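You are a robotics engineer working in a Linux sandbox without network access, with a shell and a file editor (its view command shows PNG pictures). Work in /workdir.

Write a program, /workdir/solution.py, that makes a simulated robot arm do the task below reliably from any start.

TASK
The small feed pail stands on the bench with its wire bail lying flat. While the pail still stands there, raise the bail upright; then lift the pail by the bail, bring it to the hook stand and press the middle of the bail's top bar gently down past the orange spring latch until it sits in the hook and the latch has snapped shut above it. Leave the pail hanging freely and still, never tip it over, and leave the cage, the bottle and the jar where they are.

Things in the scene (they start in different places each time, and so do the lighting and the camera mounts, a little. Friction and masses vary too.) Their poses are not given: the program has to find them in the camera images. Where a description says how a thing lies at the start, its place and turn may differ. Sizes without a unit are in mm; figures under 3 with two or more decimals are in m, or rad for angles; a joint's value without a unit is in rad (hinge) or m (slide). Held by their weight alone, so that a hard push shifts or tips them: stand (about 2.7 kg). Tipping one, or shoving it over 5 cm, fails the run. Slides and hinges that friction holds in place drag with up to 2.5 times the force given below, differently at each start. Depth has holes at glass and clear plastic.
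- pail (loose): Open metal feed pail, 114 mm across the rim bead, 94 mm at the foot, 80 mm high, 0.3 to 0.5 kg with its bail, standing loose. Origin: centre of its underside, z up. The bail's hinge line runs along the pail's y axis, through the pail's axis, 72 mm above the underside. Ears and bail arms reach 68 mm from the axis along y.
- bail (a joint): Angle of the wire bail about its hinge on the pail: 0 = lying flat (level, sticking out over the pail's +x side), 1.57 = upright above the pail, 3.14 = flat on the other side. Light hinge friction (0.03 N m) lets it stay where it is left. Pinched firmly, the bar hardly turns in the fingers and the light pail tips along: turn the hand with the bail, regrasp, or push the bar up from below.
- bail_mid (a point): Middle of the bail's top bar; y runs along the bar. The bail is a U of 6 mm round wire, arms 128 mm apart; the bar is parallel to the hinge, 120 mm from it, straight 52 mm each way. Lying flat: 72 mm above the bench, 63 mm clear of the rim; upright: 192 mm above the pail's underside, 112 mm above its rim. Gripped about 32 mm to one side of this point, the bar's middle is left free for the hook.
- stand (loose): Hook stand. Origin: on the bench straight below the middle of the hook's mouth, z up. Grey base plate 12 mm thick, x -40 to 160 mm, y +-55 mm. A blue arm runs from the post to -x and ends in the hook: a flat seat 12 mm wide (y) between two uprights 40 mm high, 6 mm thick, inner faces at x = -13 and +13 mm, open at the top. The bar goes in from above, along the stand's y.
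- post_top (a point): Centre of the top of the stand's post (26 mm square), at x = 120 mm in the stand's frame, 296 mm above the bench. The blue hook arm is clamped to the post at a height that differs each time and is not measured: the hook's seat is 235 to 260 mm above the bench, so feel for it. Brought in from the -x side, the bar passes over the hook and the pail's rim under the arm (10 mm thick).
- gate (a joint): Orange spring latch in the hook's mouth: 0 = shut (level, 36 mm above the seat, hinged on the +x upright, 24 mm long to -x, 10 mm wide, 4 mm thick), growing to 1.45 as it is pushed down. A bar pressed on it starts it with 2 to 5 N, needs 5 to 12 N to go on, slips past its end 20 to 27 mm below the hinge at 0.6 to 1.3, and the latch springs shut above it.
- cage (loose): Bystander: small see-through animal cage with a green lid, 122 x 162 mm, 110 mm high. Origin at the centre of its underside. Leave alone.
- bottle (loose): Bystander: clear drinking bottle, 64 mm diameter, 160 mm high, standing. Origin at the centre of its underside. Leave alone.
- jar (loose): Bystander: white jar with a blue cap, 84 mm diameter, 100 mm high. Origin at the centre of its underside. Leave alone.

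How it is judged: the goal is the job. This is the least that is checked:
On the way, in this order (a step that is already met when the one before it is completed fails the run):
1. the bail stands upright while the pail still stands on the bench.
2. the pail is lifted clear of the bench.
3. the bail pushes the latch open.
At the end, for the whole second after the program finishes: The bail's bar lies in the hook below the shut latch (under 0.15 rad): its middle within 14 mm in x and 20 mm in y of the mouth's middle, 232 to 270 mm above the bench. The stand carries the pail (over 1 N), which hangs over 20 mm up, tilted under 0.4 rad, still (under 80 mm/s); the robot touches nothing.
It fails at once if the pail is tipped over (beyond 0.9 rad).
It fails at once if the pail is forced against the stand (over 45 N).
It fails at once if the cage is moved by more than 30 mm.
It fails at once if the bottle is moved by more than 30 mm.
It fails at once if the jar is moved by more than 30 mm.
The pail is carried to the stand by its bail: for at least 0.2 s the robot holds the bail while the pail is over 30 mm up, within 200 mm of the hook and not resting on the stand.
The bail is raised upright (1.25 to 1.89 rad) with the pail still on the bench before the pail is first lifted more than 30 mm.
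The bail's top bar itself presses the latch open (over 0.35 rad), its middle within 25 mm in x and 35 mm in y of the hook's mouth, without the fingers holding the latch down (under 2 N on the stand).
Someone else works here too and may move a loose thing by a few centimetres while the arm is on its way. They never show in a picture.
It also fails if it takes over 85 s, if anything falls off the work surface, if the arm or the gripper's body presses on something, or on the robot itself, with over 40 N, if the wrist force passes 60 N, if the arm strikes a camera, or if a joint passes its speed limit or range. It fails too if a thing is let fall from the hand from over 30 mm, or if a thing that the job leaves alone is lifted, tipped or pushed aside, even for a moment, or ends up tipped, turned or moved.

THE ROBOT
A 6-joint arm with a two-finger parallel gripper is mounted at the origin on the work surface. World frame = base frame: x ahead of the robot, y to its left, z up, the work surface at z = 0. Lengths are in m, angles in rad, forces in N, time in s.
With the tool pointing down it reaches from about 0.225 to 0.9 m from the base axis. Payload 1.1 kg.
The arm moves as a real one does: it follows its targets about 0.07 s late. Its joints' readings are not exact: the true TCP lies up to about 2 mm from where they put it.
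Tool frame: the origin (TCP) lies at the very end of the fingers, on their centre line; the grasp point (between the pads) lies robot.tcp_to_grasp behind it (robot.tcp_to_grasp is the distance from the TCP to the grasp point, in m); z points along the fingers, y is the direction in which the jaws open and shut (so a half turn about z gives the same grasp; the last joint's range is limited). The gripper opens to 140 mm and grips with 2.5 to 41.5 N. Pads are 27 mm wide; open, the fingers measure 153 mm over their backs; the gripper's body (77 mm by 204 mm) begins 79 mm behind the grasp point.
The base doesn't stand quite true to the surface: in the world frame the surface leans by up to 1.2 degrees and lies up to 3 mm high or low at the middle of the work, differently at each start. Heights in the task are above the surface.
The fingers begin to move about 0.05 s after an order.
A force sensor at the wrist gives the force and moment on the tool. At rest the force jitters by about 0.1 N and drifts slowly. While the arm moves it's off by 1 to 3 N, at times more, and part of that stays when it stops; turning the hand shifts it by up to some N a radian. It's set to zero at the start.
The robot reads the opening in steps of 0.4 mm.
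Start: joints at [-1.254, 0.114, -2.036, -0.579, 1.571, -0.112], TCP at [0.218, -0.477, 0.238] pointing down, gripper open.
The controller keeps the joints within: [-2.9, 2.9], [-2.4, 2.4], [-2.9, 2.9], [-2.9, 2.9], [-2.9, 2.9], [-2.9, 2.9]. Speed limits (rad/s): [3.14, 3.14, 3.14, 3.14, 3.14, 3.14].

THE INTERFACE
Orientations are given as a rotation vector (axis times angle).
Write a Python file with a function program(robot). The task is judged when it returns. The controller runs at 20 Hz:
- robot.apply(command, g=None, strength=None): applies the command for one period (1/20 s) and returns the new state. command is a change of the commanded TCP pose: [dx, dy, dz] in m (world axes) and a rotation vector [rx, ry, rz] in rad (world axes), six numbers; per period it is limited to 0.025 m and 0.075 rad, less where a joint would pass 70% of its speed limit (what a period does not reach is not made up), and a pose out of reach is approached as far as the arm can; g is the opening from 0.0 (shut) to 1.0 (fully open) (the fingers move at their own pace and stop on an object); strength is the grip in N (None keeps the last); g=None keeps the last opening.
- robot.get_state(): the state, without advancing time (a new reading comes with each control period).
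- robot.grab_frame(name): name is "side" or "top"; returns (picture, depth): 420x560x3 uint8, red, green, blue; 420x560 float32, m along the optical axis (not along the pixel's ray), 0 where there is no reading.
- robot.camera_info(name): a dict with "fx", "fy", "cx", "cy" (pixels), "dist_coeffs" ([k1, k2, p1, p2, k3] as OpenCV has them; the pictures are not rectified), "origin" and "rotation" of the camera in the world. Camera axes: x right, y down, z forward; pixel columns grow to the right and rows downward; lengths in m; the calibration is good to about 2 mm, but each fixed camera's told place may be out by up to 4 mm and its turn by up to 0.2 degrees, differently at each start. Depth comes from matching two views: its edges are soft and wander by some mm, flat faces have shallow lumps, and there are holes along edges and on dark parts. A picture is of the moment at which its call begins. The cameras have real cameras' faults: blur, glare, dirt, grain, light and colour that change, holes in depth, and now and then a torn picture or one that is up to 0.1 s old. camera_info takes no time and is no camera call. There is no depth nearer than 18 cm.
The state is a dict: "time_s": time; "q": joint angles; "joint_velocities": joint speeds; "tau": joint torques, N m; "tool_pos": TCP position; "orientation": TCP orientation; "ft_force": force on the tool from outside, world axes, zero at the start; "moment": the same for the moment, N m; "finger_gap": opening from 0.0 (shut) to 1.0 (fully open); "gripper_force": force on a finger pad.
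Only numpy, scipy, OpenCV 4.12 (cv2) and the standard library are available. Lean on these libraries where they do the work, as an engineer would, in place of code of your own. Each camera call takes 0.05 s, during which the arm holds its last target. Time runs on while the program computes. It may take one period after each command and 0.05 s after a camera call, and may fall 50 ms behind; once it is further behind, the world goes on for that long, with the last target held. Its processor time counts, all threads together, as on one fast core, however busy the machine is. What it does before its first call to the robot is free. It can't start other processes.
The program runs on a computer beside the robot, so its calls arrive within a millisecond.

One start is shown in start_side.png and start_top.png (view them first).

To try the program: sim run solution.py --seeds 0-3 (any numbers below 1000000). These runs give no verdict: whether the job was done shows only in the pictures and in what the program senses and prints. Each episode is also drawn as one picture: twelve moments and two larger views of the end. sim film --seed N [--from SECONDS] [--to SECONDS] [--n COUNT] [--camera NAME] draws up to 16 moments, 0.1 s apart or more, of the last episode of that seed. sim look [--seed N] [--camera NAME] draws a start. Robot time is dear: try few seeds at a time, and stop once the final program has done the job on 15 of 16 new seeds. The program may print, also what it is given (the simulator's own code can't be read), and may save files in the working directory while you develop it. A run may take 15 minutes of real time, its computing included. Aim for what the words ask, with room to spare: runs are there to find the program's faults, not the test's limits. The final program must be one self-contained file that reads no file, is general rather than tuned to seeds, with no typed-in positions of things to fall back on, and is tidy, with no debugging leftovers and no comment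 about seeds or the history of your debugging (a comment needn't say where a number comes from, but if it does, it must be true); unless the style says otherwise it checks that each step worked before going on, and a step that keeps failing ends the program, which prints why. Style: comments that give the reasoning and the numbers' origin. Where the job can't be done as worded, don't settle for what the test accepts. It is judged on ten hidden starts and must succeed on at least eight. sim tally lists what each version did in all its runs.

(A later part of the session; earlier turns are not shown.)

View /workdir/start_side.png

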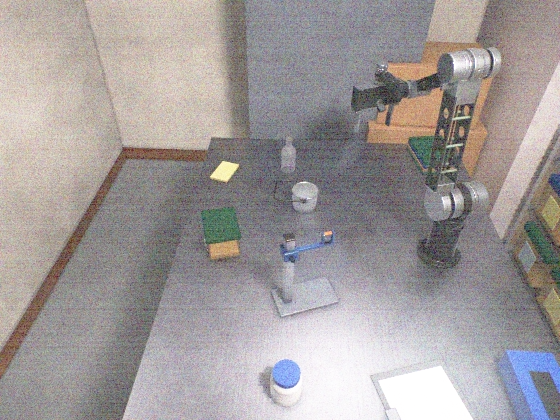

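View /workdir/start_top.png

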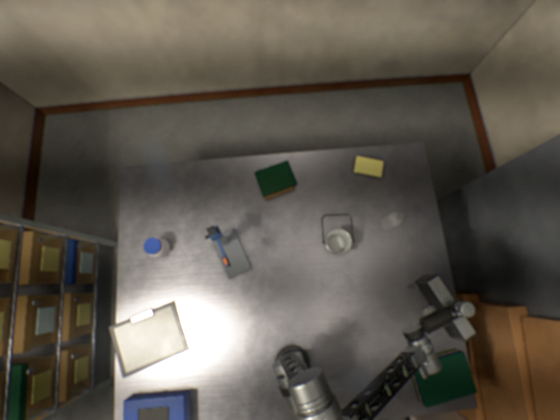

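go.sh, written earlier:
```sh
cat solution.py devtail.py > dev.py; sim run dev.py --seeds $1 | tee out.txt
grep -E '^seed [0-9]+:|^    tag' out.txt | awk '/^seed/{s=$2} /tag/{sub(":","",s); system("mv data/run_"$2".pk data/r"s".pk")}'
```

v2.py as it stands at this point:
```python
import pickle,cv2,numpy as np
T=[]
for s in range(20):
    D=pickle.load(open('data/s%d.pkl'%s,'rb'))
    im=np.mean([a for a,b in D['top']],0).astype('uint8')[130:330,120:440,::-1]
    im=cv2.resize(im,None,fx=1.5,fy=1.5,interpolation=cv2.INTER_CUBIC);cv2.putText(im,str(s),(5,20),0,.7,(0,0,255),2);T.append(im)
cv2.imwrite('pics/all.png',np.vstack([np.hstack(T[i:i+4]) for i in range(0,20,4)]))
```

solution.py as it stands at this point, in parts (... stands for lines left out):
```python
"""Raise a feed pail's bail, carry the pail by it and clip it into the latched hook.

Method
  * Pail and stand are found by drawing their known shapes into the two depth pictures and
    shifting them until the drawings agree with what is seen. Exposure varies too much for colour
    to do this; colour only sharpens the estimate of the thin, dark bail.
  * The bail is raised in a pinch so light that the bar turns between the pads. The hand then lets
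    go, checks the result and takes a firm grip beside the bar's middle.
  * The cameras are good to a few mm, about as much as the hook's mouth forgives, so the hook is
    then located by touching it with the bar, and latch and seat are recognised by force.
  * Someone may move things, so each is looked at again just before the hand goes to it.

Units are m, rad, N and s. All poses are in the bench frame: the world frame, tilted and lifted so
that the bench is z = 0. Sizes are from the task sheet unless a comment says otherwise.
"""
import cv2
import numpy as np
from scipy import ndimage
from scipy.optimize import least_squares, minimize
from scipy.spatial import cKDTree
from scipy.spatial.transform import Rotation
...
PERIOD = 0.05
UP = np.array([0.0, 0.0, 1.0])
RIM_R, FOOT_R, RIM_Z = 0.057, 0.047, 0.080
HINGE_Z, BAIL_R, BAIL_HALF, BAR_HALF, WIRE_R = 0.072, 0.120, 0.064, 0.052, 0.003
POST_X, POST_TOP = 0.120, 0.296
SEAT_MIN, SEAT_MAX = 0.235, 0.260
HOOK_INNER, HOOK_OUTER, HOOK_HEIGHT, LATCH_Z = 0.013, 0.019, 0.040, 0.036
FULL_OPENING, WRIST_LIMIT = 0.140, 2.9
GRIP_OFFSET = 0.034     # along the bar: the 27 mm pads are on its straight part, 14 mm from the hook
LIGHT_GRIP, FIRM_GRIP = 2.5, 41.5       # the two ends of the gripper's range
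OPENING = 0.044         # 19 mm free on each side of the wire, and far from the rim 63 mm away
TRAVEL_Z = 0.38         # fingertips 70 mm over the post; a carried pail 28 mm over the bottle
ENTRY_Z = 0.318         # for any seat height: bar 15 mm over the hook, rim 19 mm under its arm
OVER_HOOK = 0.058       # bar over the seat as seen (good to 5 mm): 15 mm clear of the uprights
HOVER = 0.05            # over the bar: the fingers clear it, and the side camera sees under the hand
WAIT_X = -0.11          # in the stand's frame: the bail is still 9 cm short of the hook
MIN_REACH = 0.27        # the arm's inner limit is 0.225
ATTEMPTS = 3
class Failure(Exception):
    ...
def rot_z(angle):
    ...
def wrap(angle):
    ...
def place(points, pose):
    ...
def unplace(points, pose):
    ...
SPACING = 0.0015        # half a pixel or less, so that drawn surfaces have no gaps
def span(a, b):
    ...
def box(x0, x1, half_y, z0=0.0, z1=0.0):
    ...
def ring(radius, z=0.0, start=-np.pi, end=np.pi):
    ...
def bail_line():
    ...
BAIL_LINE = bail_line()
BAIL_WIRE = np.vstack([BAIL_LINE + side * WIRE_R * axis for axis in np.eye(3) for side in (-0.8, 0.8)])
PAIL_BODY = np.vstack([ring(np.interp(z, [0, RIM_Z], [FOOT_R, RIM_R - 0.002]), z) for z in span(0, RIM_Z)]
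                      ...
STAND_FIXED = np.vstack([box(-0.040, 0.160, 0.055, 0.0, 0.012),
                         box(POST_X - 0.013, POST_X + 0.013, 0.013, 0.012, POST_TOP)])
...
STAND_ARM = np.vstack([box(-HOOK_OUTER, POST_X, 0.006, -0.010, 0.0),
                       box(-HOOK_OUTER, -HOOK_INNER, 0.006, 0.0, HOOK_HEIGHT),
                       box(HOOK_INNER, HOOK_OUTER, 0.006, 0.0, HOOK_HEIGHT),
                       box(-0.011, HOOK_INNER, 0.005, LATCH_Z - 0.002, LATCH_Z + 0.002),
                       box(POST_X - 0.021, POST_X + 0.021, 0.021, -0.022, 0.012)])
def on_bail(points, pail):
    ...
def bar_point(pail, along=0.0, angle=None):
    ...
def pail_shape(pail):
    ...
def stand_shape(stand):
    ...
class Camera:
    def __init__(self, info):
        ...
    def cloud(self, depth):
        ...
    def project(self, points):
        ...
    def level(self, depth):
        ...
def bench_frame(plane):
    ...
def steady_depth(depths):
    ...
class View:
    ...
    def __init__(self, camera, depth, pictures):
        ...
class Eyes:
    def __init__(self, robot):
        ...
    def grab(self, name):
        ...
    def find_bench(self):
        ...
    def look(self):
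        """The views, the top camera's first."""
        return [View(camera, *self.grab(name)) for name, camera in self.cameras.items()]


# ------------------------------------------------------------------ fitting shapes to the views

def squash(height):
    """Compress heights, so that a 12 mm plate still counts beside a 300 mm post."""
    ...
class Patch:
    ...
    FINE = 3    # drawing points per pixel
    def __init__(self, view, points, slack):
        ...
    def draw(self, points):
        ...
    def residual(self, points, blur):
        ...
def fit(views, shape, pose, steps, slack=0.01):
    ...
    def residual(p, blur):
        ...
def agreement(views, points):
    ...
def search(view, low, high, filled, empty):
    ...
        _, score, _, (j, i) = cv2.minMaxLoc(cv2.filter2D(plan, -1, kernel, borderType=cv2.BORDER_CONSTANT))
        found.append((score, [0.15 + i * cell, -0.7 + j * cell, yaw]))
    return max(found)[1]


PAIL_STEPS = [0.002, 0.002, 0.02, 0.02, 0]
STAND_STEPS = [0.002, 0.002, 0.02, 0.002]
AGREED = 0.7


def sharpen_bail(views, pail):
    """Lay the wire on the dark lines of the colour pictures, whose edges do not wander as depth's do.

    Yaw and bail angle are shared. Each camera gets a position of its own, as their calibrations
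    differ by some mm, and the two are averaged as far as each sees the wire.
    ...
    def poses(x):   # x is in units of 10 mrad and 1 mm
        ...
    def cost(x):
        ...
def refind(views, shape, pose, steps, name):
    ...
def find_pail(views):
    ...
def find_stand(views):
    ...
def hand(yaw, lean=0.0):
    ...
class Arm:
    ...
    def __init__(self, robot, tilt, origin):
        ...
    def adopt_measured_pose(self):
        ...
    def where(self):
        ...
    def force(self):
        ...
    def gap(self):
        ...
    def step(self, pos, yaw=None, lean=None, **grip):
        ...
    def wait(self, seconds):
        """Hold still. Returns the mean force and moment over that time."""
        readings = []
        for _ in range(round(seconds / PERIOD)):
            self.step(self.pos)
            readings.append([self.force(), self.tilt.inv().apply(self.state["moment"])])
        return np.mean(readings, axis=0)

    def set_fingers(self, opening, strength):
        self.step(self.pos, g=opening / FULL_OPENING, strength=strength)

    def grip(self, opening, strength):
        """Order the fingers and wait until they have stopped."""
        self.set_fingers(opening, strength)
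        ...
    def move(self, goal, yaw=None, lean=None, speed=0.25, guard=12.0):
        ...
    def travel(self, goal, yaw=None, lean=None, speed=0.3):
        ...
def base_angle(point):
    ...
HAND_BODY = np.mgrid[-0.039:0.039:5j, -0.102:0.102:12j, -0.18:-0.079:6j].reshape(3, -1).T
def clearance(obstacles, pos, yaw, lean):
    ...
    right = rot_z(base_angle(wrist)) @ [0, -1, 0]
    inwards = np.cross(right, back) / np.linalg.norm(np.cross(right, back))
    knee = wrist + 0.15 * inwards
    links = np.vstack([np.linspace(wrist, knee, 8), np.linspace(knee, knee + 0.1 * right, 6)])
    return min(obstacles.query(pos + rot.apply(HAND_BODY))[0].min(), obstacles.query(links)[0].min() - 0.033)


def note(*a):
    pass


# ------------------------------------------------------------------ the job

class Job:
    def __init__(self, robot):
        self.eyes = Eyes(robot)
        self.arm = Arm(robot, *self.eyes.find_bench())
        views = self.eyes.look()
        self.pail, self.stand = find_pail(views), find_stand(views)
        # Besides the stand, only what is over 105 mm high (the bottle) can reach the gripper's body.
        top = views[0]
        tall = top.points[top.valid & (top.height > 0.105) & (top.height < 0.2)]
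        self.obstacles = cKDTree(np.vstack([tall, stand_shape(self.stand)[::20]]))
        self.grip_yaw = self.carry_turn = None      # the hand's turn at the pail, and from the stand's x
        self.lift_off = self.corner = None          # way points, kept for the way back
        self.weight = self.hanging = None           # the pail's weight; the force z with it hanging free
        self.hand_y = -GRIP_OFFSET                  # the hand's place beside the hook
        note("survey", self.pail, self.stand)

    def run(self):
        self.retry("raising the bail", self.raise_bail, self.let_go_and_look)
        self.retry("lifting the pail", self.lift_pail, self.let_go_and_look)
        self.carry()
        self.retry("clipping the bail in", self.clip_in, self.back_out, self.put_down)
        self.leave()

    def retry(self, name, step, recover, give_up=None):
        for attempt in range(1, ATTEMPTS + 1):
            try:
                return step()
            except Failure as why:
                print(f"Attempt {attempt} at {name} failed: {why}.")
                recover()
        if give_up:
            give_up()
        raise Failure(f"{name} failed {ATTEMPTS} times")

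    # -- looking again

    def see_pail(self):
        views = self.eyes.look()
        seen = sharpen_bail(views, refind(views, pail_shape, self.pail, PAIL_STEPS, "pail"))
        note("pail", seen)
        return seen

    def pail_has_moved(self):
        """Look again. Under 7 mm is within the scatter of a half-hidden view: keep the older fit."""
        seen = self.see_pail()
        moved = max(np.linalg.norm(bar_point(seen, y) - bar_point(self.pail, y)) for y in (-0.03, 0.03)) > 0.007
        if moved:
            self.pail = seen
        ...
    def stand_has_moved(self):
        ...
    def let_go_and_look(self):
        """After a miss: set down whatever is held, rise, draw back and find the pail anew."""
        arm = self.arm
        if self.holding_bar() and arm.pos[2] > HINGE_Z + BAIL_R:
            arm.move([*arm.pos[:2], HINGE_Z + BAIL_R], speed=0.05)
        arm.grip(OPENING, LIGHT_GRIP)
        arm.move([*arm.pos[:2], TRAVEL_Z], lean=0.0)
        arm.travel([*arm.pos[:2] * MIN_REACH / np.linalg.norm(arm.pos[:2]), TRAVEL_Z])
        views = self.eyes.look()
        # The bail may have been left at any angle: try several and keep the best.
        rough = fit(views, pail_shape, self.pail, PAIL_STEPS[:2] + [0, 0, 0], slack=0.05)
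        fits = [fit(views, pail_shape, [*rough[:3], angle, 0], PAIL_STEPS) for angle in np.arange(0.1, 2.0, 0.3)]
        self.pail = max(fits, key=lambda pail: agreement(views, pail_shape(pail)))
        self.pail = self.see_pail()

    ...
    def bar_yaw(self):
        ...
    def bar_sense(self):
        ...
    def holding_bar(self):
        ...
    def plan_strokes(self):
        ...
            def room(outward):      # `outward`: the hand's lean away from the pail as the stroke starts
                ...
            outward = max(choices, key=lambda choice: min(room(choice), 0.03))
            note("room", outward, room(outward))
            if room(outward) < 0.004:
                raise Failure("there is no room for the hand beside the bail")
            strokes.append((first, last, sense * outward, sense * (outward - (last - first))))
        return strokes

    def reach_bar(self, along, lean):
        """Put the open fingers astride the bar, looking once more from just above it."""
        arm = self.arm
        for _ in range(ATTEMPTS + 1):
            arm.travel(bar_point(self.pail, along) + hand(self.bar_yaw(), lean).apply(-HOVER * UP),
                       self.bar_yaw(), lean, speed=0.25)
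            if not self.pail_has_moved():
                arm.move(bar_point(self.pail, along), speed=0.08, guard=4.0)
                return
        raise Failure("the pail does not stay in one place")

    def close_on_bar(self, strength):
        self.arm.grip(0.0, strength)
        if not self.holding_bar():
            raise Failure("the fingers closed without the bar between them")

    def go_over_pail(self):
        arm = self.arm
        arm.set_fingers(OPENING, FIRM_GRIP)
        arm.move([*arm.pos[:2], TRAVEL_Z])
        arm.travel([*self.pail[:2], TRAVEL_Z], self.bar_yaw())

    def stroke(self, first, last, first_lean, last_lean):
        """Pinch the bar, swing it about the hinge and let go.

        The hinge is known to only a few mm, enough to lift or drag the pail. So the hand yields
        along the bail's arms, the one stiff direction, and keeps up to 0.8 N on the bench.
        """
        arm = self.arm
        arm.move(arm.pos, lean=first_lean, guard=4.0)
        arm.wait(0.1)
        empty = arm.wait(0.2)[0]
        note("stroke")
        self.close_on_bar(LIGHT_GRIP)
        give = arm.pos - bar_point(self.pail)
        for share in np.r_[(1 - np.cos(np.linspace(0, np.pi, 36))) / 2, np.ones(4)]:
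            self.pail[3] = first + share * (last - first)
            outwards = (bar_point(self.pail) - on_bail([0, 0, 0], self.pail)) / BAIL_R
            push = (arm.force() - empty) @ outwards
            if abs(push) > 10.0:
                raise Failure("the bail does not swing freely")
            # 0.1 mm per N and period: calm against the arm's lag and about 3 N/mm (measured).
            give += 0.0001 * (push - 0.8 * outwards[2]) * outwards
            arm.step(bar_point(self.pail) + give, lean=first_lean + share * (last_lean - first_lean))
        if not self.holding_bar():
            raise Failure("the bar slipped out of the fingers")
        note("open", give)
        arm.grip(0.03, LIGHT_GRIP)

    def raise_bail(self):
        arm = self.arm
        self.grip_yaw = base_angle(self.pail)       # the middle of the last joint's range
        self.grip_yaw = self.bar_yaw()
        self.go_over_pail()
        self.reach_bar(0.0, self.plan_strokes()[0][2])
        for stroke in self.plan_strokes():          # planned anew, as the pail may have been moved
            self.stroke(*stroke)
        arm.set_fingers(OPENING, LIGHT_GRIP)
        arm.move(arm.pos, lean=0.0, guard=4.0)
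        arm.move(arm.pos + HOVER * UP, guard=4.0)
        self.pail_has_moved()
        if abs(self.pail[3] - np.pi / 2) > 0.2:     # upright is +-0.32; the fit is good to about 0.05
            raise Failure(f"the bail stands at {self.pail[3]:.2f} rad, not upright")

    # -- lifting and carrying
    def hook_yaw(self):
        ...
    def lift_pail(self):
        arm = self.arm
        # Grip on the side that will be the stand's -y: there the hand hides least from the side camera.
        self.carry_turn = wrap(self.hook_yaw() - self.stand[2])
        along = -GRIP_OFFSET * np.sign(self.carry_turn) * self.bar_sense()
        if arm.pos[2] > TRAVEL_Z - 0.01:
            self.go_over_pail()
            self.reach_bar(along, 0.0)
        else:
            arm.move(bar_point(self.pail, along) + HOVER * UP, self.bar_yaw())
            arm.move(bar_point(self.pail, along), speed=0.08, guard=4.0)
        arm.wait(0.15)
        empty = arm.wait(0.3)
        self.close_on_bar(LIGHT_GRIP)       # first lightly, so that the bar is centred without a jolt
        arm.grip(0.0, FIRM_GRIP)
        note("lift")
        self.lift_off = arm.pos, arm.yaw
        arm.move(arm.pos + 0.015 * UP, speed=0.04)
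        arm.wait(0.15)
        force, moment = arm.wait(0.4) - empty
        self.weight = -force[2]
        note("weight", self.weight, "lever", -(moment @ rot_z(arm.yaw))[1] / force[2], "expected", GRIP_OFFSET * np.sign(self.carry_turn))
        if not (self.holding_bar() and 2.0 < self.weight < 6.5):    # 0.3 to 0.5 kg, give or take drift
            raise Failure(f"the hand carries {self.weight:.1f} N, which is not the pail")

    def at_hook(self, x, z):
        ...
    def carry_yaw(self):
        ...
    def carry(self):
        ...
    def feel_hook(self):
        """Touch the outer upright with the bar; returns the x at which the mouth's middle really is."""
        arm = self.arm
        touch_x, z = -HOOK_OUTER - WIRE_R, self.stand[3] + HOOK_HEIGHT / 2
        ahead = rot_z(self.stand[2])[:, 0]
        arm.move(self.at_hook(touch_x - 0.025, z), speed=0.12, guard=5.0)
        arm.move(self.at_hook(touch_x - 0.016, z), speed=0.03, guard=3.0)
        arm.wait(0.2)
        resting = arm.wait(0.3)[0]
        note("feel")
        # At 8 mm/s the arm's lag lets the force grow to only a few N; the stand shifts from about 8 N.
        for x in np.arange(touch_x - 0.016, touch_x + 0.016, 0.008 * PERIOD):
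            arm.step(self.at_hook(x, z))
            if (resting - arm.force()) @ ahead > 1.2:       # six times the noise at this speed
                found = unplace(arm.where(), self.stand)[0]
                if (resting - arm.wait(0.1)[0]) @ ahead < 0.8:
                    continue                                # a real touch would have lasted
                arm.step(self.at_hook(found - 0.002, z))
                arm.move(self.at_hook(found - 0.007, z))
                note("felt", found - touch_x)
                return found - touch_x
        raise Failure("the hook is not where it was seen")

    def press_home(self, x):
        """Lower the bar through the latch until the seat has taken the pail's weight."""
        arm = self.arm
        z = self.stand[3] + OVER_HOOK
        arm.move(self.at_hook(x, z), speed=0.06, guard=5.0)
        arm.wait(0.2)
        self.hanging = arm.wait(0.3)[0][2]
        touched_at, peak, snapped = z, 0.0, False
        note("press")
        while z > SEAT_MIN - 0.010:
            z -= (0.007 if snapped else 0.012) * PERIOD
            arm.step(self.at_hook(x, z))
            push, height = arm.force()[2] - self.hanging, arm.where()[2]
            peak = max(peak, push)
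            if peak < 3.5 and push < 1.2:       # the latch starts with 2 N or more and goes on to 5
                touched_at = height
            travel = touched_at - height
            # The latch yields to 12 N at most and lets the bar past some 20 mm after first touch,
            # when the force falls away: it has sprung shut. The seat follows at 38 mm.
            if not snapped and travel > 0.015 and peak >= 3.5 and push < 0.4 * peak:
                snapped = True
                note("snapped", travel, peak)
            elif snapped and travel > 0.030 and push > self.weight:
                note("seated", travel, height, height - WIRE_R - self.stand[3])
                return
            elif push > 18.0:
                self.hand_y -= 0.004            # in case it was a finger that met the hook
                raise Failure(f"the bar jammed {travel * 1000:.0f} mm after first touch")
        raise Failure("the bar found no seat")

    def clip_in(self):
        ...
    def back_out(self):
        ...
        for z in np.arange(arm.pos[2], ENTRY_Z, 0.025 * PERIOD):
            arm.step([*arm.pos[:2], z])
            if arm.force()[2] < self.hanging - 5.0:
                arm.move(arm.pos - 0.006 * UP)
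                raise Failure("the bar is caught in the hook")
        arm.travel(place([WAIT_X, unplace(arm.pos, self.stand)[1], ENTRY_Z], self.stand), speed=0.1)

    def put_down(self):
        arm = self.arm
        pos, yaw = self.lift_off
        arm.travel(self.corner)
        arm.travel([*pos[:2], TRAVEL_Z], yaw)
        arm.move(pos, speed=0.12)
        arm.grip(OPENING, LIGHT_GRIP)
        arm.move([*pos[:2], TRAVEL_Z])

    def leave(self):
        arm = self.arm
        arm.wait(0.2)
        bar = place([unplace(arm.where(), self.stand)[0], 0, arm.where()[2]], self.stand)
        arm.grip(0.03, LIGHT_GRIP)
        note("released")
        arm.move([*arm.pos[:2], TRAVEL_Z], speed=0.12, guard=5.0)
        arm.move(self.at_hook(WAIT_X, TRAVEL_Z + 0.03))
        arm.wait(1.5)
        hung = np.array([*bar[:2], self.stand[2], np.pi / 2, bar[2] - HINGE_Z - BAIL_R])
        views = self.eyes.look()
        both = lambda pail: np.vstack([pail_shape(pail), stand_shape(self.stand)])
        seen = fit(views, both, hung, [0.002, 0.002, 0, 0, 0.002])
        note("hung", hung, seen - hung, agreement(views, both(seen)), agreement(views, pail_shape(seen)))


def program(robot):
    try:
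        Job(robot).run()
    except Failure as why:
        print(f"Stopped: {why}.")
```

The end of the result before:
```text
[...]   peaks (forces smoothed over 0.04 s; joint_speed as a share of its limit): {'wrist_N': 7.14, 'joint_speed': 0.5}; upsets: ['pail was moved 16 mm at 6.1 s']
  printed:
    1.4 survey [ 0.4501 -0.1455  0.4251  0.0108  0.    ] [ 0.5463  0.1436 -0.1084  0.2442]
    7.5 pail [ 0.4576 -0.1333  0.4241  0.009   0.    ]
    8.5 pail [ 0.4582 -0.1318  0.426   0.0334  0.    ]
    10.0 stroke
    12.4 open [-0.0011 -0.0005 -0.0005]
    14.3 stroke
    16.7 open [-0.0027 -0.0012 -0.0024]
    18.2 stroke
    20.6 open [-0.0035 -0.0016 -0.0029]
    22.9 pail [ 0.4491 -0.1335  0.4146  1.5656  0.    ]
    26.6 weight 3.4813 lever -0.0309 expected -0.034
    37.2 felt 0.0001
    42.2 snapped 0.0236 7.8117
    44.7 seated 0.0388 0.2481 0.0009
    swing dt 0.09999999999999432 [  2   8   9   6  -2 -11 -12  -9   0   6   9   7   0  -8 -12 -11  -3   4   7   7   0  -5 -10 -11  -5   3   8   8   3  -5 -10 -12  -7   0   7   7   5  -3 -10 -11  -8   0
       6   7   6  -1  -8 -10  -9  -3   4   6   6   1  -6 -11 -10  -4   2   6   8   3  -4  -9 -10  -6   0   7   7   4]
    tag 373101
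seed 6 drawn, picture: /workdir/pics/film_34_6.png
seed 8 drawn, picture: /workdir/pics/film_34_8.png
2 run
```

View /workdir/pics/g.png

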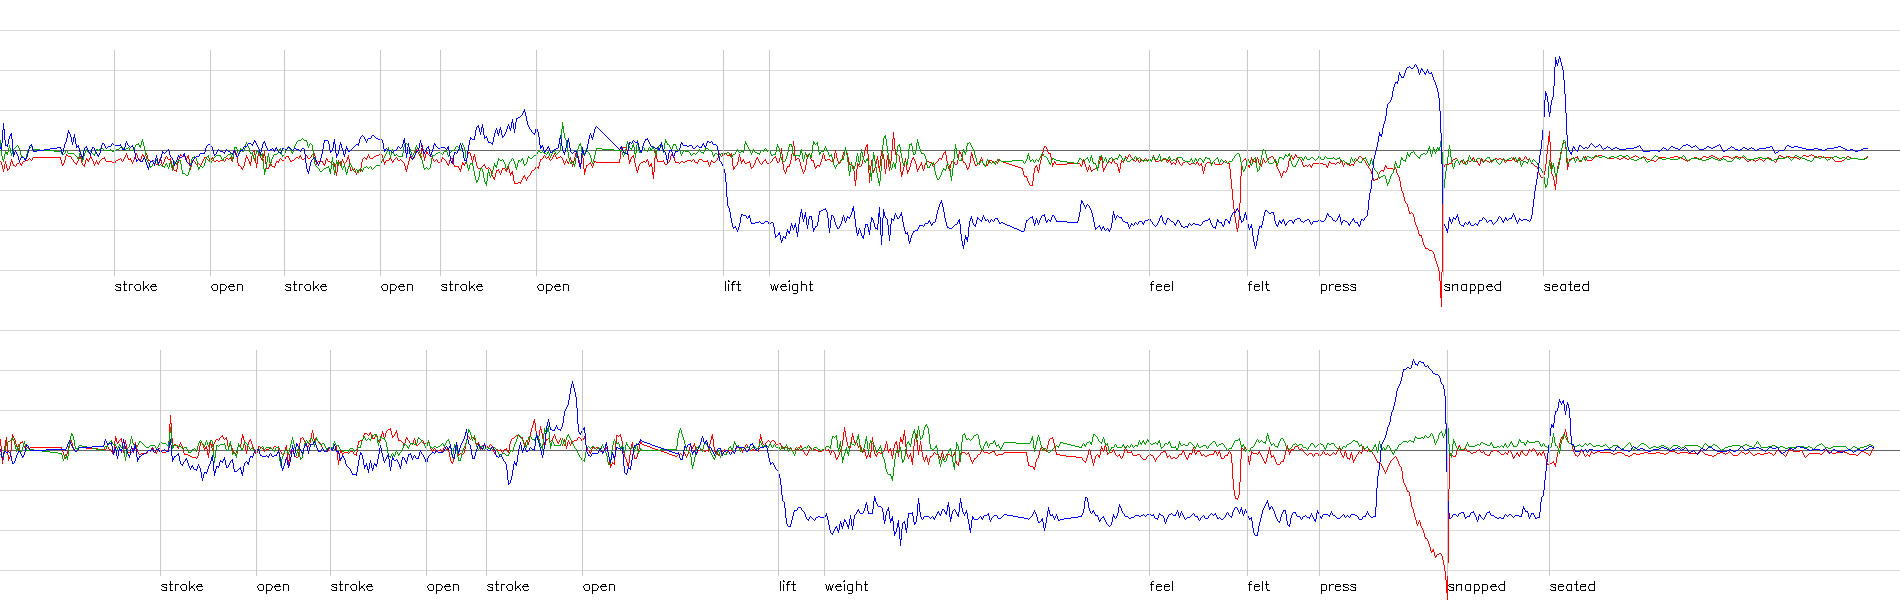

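```bash
cd /workdir; cat > swing.py <<'E'

def _leave(self):
    arm=self.arm
    bar = place([unplace(arm.where(), self.stand)[0], 0, arm.where()[2]], self.stand)
    hung = np.array([*bar[:2], self.stand[2], np.pi / 2, bar[2] - HINGE_Z - BAIL_R])
    both = lambda pail: np.vstack([pail_shape(pail), stand_shape(self.stand)])
    for lean,slow in((0,0),(0.12,1),(-0.12,1),(0.1,2)):
        if lean:
            arm.move(arm.pos,lean=0);arm.grip(0,LIGHT_GRIP);arm.wait(.6);arm.grip(0,FIRM_GRIP);arm.move(arm.pos,lean=lean);arm.wait(.3)
        if slow:
            o=[]
            for g in (np.linspace(.003,.008,50) if slow==1 else np.linspace(.005,.007,50)):
                arm.set_fingers(g,LIGHT_GRIP);o.append([g*1000,arm.gap()*1000,arm.state['gripper_force'],(arm.state['moment']@rot_z(arm.yaw))[0]*100,arm.force()[2]])
            print(np.round(np.array(o)[::2].T,1))
        arm.grip(0.03, LIGHT_GRIP)
        fr=[self.arm.robot.grab_frame('side') for i in range(16)]
        o=[fit([View(self.eyes.cameras['side'],d,[p])],both,hung,[.002,0,0,0,0],slack=.02)[0]-hung[0] for p,d in fr]
        print('swing',lean,slow,np.round(np.array(o)*1000,1))
Job.leave=_leave
E
cat swing.py >> devtail.py; bash go.sh 8 | sed -n '/seated/,$p'; cp devtail0.py devtail.py
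```

```text
    45.0 seated 0.0386 0.248 -0.0001
    swing 0 0 [-2.  -0.4 -1.6 -2.5 -2.7 -2.8 -3.  -4.3 -3.9 -4.4 -2.6 -3.1 -3.3 -1.8 -1.8 -0.4]
    [[  3.    3.2   3.4   3.6   3.8   4.    4.2   4.4   4.6   4.8   5.    5.2   5.4   5.7   5.9   6.1   6.3   6.5   6.7   6.9   7.1   7.3   7.5   7.7   7.9]
     [  5.8   5.8   5.8   5.8   5.8   5.8   5.8   5.8   5.8   5.8   5.8   5.8   5.8   5.8   5.8   5.8   6.2   6.2   6.5   6.5   6.9   7.3   7.3   7.7   7.7]
     [  2.5   2.5   2.5   2.5   2.5   2.5   2.5   2.5   2.5   2.5   2.5   2.5   2.5   2.5   2.5   1.    0.3   0.    0.    0.    0.    0.    0.    0.    0. ]
     [ -5.4  -3.2  -5.8  -7.8 -11.4 -14.6 -12.8 -14.9 -13.4 -15.2 -16.7 -18.1 -20.5 -20.4 -21.  -18.6 -12.7 -10.1 -10.6  -9.4  -9.4  -8.6  -9.3  -9.7 -10.3]
     [  0.2  -0.1  -0.1  -0.3  -0.1  -0.3  -0.6  -0.3  -0.4  -0.4  -0.5  -0.7  -0.6  -0.5  -0.6  -0.6  -0.6   0.2  -0.    0.   -0.   -0.1  -0.3  -0.2  -0. ]]
    swing 0.12 1 [-5.3 -4.8 -5.8 -4.3 -3.7 -3.5 -3.1 -3.2 -1.5 -1.1 -2.1 -2.4 -3.1 -3.8 -3.3 -4.9]
    [[ 3.   3.2  3.4  3.6  3.8  4.   4.2  4.4  4.6  4.8  5.   5.2  5.4  5.7  5.9  6.1  6.3  6.5  6.7  6.9  7.1  7.3  7.5  7.7  7.9]
     [ 5.8  5.8  5.8  5.8  5.8  5.8  5.8  5.8  5.8  5.8  5.8  5.8  5.8  5.8  5.8  5.8  6.2  6.2  6.5  6.5  6.9  7.3  7.3  7.7  7.7]
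     [ 2.5  2.5  2.5  2.5  2.5  2.5  2.5  2.5  2.5  2.5  2.5  2.5  2.5  2.5  2.5  0.9  0.   0.   0.   0.   0.   0.   0.   0.   0. ]
     [ 4.   4.7  3.3  2.9  6.6  8.7  8.2  5.6  4.3  5.6  7.   6.7  1.9  0.7 -1.8  0.5  7.7  6.7  8.3  7.5  8.8  9.   8.8  8.8  7.7]
     [ 0.7  0.3  0.1  0.5  0.4  0.3  0.2  0.5  0.2  0.3  0.2  0.   0.2  0.2  0.1  0.2  0.2  0.1  0.2  0.1 -0.1  0.1  0.1  0.1 -0. ]]
    swing -0.12 1 [ 0.5 -2.2 -1.7 -3.5 -3.3 -3.5 -5.2 -6.3 -5.3 -4.1 -4.9 -4.8 -4.  -2.9 -1.9 -0.9]
    [[  5.    5.1   5.2   5.2   5.3   5.4   5.5   5.6   5.7   5.7   5.8   5.9   6.    6.1   6.1   6.2   6.3   6.4   6.5   6.6   6.6   6.7   6.8   6.9   7. ]
     [  5.8   5.8   5.8   5.8   5.8   5.8   5.8   5.8   5.8   5.8   5.8   5.8   5.8   6.2   6.2   6.2   6.2   6.2   6.5   6.5   6.5   6.5   6.5   6.9   6.9]
     [  2.5   2.5   2.5   2.5   2.5   2.5   2.5   2.5   2.5   2.5   2.5   1.9   0.8   0.1   0.    0.    0.    0.    0.    0.    0.    0.    0.    0.    0. ]
     [ -8.3  -4.1  -4.5  -9.4 -11.9 -12.1 -10.4  -7.9 -11.6 -13.2 -13.7  -9.2  -9.8  -9.1  -8.3  -7.7  -8.2  -7.4  -7.6  -8.   -7.8  -8.5  -7.6  -7.6  -7.7]
     [ -0.2  -0.5  -0.3  -0.1  -0.4  -0.4  -0.2  -0.4  -0.3  -0.5  -0.6  -0.7  -0.6  -0.1  -0.1  -0.1  -0.1   0.1  -0.1  -0.1   0.   -0.1  -0.1  -0.1  -0. ]]
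    swing 0.1 2 [-5.6 -5.3 -5.2 -4.  -4.1 -4.1 -3.1 -2.8 -0.5 -2.  -1.2 -0.5 -2.9 -3.7 -3.4 -4.3]
    tag 373101
seed 8 drawn, picture: /workdir/pics/film_35_8.png
1 run
```

```bash
cd /workdir; python3 - <<'E'
import re
s=open('solution.py').read()
def rep(a,b):
    global s
    assert s.count(a)==1,a
    s=s.replace(a,b)
def between(a,b,new):
    global s
    i=s.index(a);j=s.index(b,i);s=s[:i]+new+s[j:]
rep("def note(*a):\n    pass\n\n\n","")
rep('''        seen = sharpen_bail(views, refind(views, pail_shape, self.pail, PAIL_STEPS, "pail"))
        note("pail", seen)
        return seen
''','''        return sharpen_bail(views, refind(views, pail_shape, self.pail, PAIL_STEPS, "pail"))
''')
rep('''                note("felt", found - touch_x)\n''','''                self.report(f"felt the hook {(found - touch_x) * 1000:+.0f} mm from where it was seen")\n''')
rep('''                note("seated", travel, height, height - WIRE_R - self.stand[3])\n''','''                self.report(f"latch passed with {peak:.0f} N; bar seated {travel * 1000:.0f} mm after "
                            f"first touch, {height * 1000:.0f} mm above the bench")\n''')
s=re.sub(r'\n *note\(.*','',s)
between("    def run(self):","    # -- looking again",'''    def run(self):
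        self.retry("taking the pail", self.take_pail, self.let_go_and_look)
        self.carry()
        self.retry("clipping the bail in", self.clip_in, self.back_out, self.put_down)
        self.retry("letting go", self.ease_off)
        self.leave()

    def report(self, text):
        print(f"{self.arm.state['time_s']:5.1f} s: {text}")

    def retry(self, name, step, recover=None, give_up=None):
        for _ in range(ATTEMPTS):
            try:
                return step()
            except Failure as why:
                self.report(f"{name} failed: {why}")
                if recover:
                    recover()
        if give_up:
            give_up()
        raise Failure(f"{name} failed {ATTEMPTS} times")

    def take_pail(self):
        self.raise_bail()
        self.lift_pail()

''')
rep('''            raise Failure(f"the bail stands at {self.pail[3]:.2f} rad, not upright")
''','''            raise Failure(f"the bail stands at {self.pail[3]:.2f} rad, not upright")
        self.report(f"bail upright ({self.pail[3]:.2f} rad)")
''')
rep('''        self.pail_has_moved()
        if abs''','''        self.pail = self.see_pail()
        if abs''')
between("        if arm.pos[2] > TRAVEL_Z - 0.01:","        arm.wait(0.15)\n        empty",'''        arm.move(bar_point(self.pail, along) + HOVER * UP, self.bar_yaw())
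        arm.move(bar_point(self.pail, along), speed=0.08, guard=4.0)
''')
rep('''        force, moment = arm.wait(0.4) - empty
        self.weight = -force[2]
''','''        self.weight = (empty - arm.wait(0.4))[2]
''')
rep('''which is not the pail")
''','''which is not the pail")
        self.report(f"pail lifted ({self.weight:.1f} N)")
''')
between('''        """Hold still. Returns''','    def set_fingers','''        """Hold still. Returns the mean force over that time."""
        forces = []
        for _ in range(round(seconds / PERIOD)):
            self.step(self.pos)
            forces.append(self.force())
        return np.mean(forces, axis=0)

''')
s=re.sub(r'(arm\.wait\([0-9.]+\))\[0\]',r'\1',s)
# reach_bar is only used for the bar's middle now
rep("def reach_bar(self, along, lean):","def reach_bar(self, lean):")
rep("astride the bar, looking","astride the bar's middle, looking")
rep("arm.travel(bar_point(self.pail, along) + hand(","arm.travel(bar_point(self.pail) + hand(")
rep("                arm.move(bar_point(self.pail, along), speed=0.08, guard=4.0)\n                return","                arm.move(bar_point(self.pail), speed=0.08, guard=4.0)\n                return")
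rep("self.reach_bar(0.0, self","self.reach_bar(self")
between("    def go_over_pail","    def stroke","")
rep("        self.go_over_pail()\n","""        arm.set_fingers(OPENING, FIRM_GRIP)
        arm.move([*arm.pos[:2], TRAVEL_Z])
        arm.travel([*self.pail[:2], TRAVEL_Z], self.grip_yaw)
""")
rep("only a few N; the stand shifts from about 8 N.","only about 4 N, against the stand's 26 N weight.")
rep("    def put_down(self):\n","    def put_down(self):\n        \"\"\"Having given up, stand the pail where it came from.\"\"\"\n")
between("    def leave(self):","def program",'''    # -- letting go

    def hung_pose(self):
        return np.array([*self.stand[:3], np.pi / 2, self.stand[3] + WIRE_R - BAIL_R - HINGE_Z])

    def hung_shape(self, pail):
        """Pail and stand together, as they now hide parts of each other."""
        return np.vstack([pail_shape(pail), stand_shape(self.stand)])

    def ease_off(self):
        """Let go so slowly that the pads' fading friction lets the pail creep to its rest.

        Once free it swings almost undamped, so a sudden release would leave it swinging for good.
        """
        arm = self.arm
        self.close_on_bar(LIGHT_GRIP)
        for opening in np.linspace(2 * WIRE_R - 0.0006, 2 * WIRE_R + 0.001, 50):
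            arm.set_fingers(opening, LIGHT_GRIP)
        arm.grip(0.03, LIGHT_GRIP)
        # The swing is across the side camera's view and takes 0.8 s (measured): film one period.
        xs = [fit([view], self.hung_shape, self.hung_pose(), [0.002, 0, 0, 0, 0], slack=0.02)[0]
              for view in self.eyes.film("side", 16)]
        swing = np.sqrt(2) * np.std(xs)
        if swing > 0.005:       # 40 mm/s, half of what counts as still
            raise Failure(f"the pail swings by {swing * 1000:.0f} mm")
        self.report(f"let go; the pail swings by {swing * 1000:.1f} mm")

    def leave(self):
        arm = self.arm
        arm.move([*arm.pos[:2], TRAVEL_Z], speed=0.12, guard=5.0)
        arm.move(self.at_hook(WAIT_X, TRAVEL_Z))
        views = self.eyes.look()
        seen = fit(views, self.hung_shape, self.hung_pose(), [0.002, 0.002, 0, 0, 0.002])
        off = np.linalg.norm(seen - self.hung_pose())
        if off > 0.02 or agreement(views, pail_shape(seen)) < AGREED:
            raise Failure("the pail is not seen hanging from the hook")
        self.report(f"done: the pail hangs {seen[4] * 1000:.0f} mm up, {off * 1000:.0f} mm from its expected place")


''')
rep('''        return [View(camera, *self.grab(name)) for name, camera in self.cameras.items()]
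''','''        return [View(camera, *self.grab(name)) for name, camera in self.cameras.items()]

    def film(self, name, count):
        """Single frames in a row, 0.05 s apart."""
        frames = [self.robot.grab_frame(name) for _ in range(count)]
        return [View(self.cameras[name], depth, [picture]) for picture, depth in frames]
''')
rep('''  * The bail is raised in a pinch so light that the bar turns between the pads. The hand then lets
    go, checks the result and takes a firm grip beside the bar's middle.''','''  * The bail is raised in short strokes, lightly pinched, with the hand turning along. The hand
    then lets go, checks the result and takes a firm grip beside the bar's middle.''')
rep('''  * Someone may''','''  * The grip is eased off slowly, which leaves the pail hanging still.
  * Someone may''')
rep("AGREED = 0.7\n","AGREED = 0.7            # true fits score 0.9 or more (measured)\n")
open('solution.py','w').write(s)
E
python3 -m pyflakes solution.py 2>&1|head; grep -n note solution.py
cat > t4.py <<'E'
from solution import *
import pickle
rng=np.random.default_rng(0);np.set_printoptions(precision=3,suppress=True)
bad=0
for s in range(20):
    D=pickle.load(open('data/s%d.pkl'%s,'rb'));V=[]
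    for n in('top','side'):
        c=Camera(D[n+'_info']);d=steady_depth([b for a,b in D[n]]);c.level(d);V.append(View(c,d,[a for a,b in D[n]]))
    for nm,P,sh,st in(('pail',find_pail(V),pail_shape,PAIL_STEPS),('stand',find_stand(V),stand_shape,STAND_STEPS[:3]+[0])):
      for r,vs in((.02,V),(.045,V),(.035,V[1:])):
        a=rng.uniform(0,6.3);G=P.copy();G[:3]+=[r*np.cos(a),r*np.sin(a),rng.uniform(-.2,.2)]
        try:
            Q=refind(vs,sh,G,st,nm);e=Q-P
            if np.hypot(*e[:2])>.008 or abs(e[2])>.1 or abs(e[3])>.15:print(s,nm,r,len(vs),'WRONG',e,agreement(vs,sh(Q)));bad+=1
        except Failure as w:print(s,nm,r,len(vs),w);bad+=1
print(bad,'of 120')
E
OMP_NUM_THREADS=1 python3 t4.py
```

```text
2 pail 0.035 1 WRONG [-0.003  0.01   0.645 -0.322  0.   ] 0.9063194
10 pail 0.035 1 WRONG [ 0.001  0.001 -0.352 -0.177  0.   ] 0.94061255
11 pail 0.045 2 WRONG [ 0.001  0.002  0.079 -0.267  0.   ] 0.9088819
13 pail 0.035 1 WRONG [-0.006  0.003  0.149 -0.153  0.   ] 0.92773414
14 pail 0.035 1 WRONG [ 0.005 -0.003  0.18  -0.294  0.   ] 0.9103432
15 pail 0.045 2 WRONG [-0.001  0.001 -0.167 -0.381  0.   ] 0.8968621
17 pail 0.045 2 WRONG [-0.002  0.002 -0.174 -0.021  0.   ] 0.83551896
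19 pail 0.035 1 WRONG [ 0.003 -0.003 -0.159 -0.166  0.   ] 0.95280975
19 stand 0.035 1 WRONG [ 0.002 -0.009  0.039  0.   ] 0.9494779
9 of 120
```

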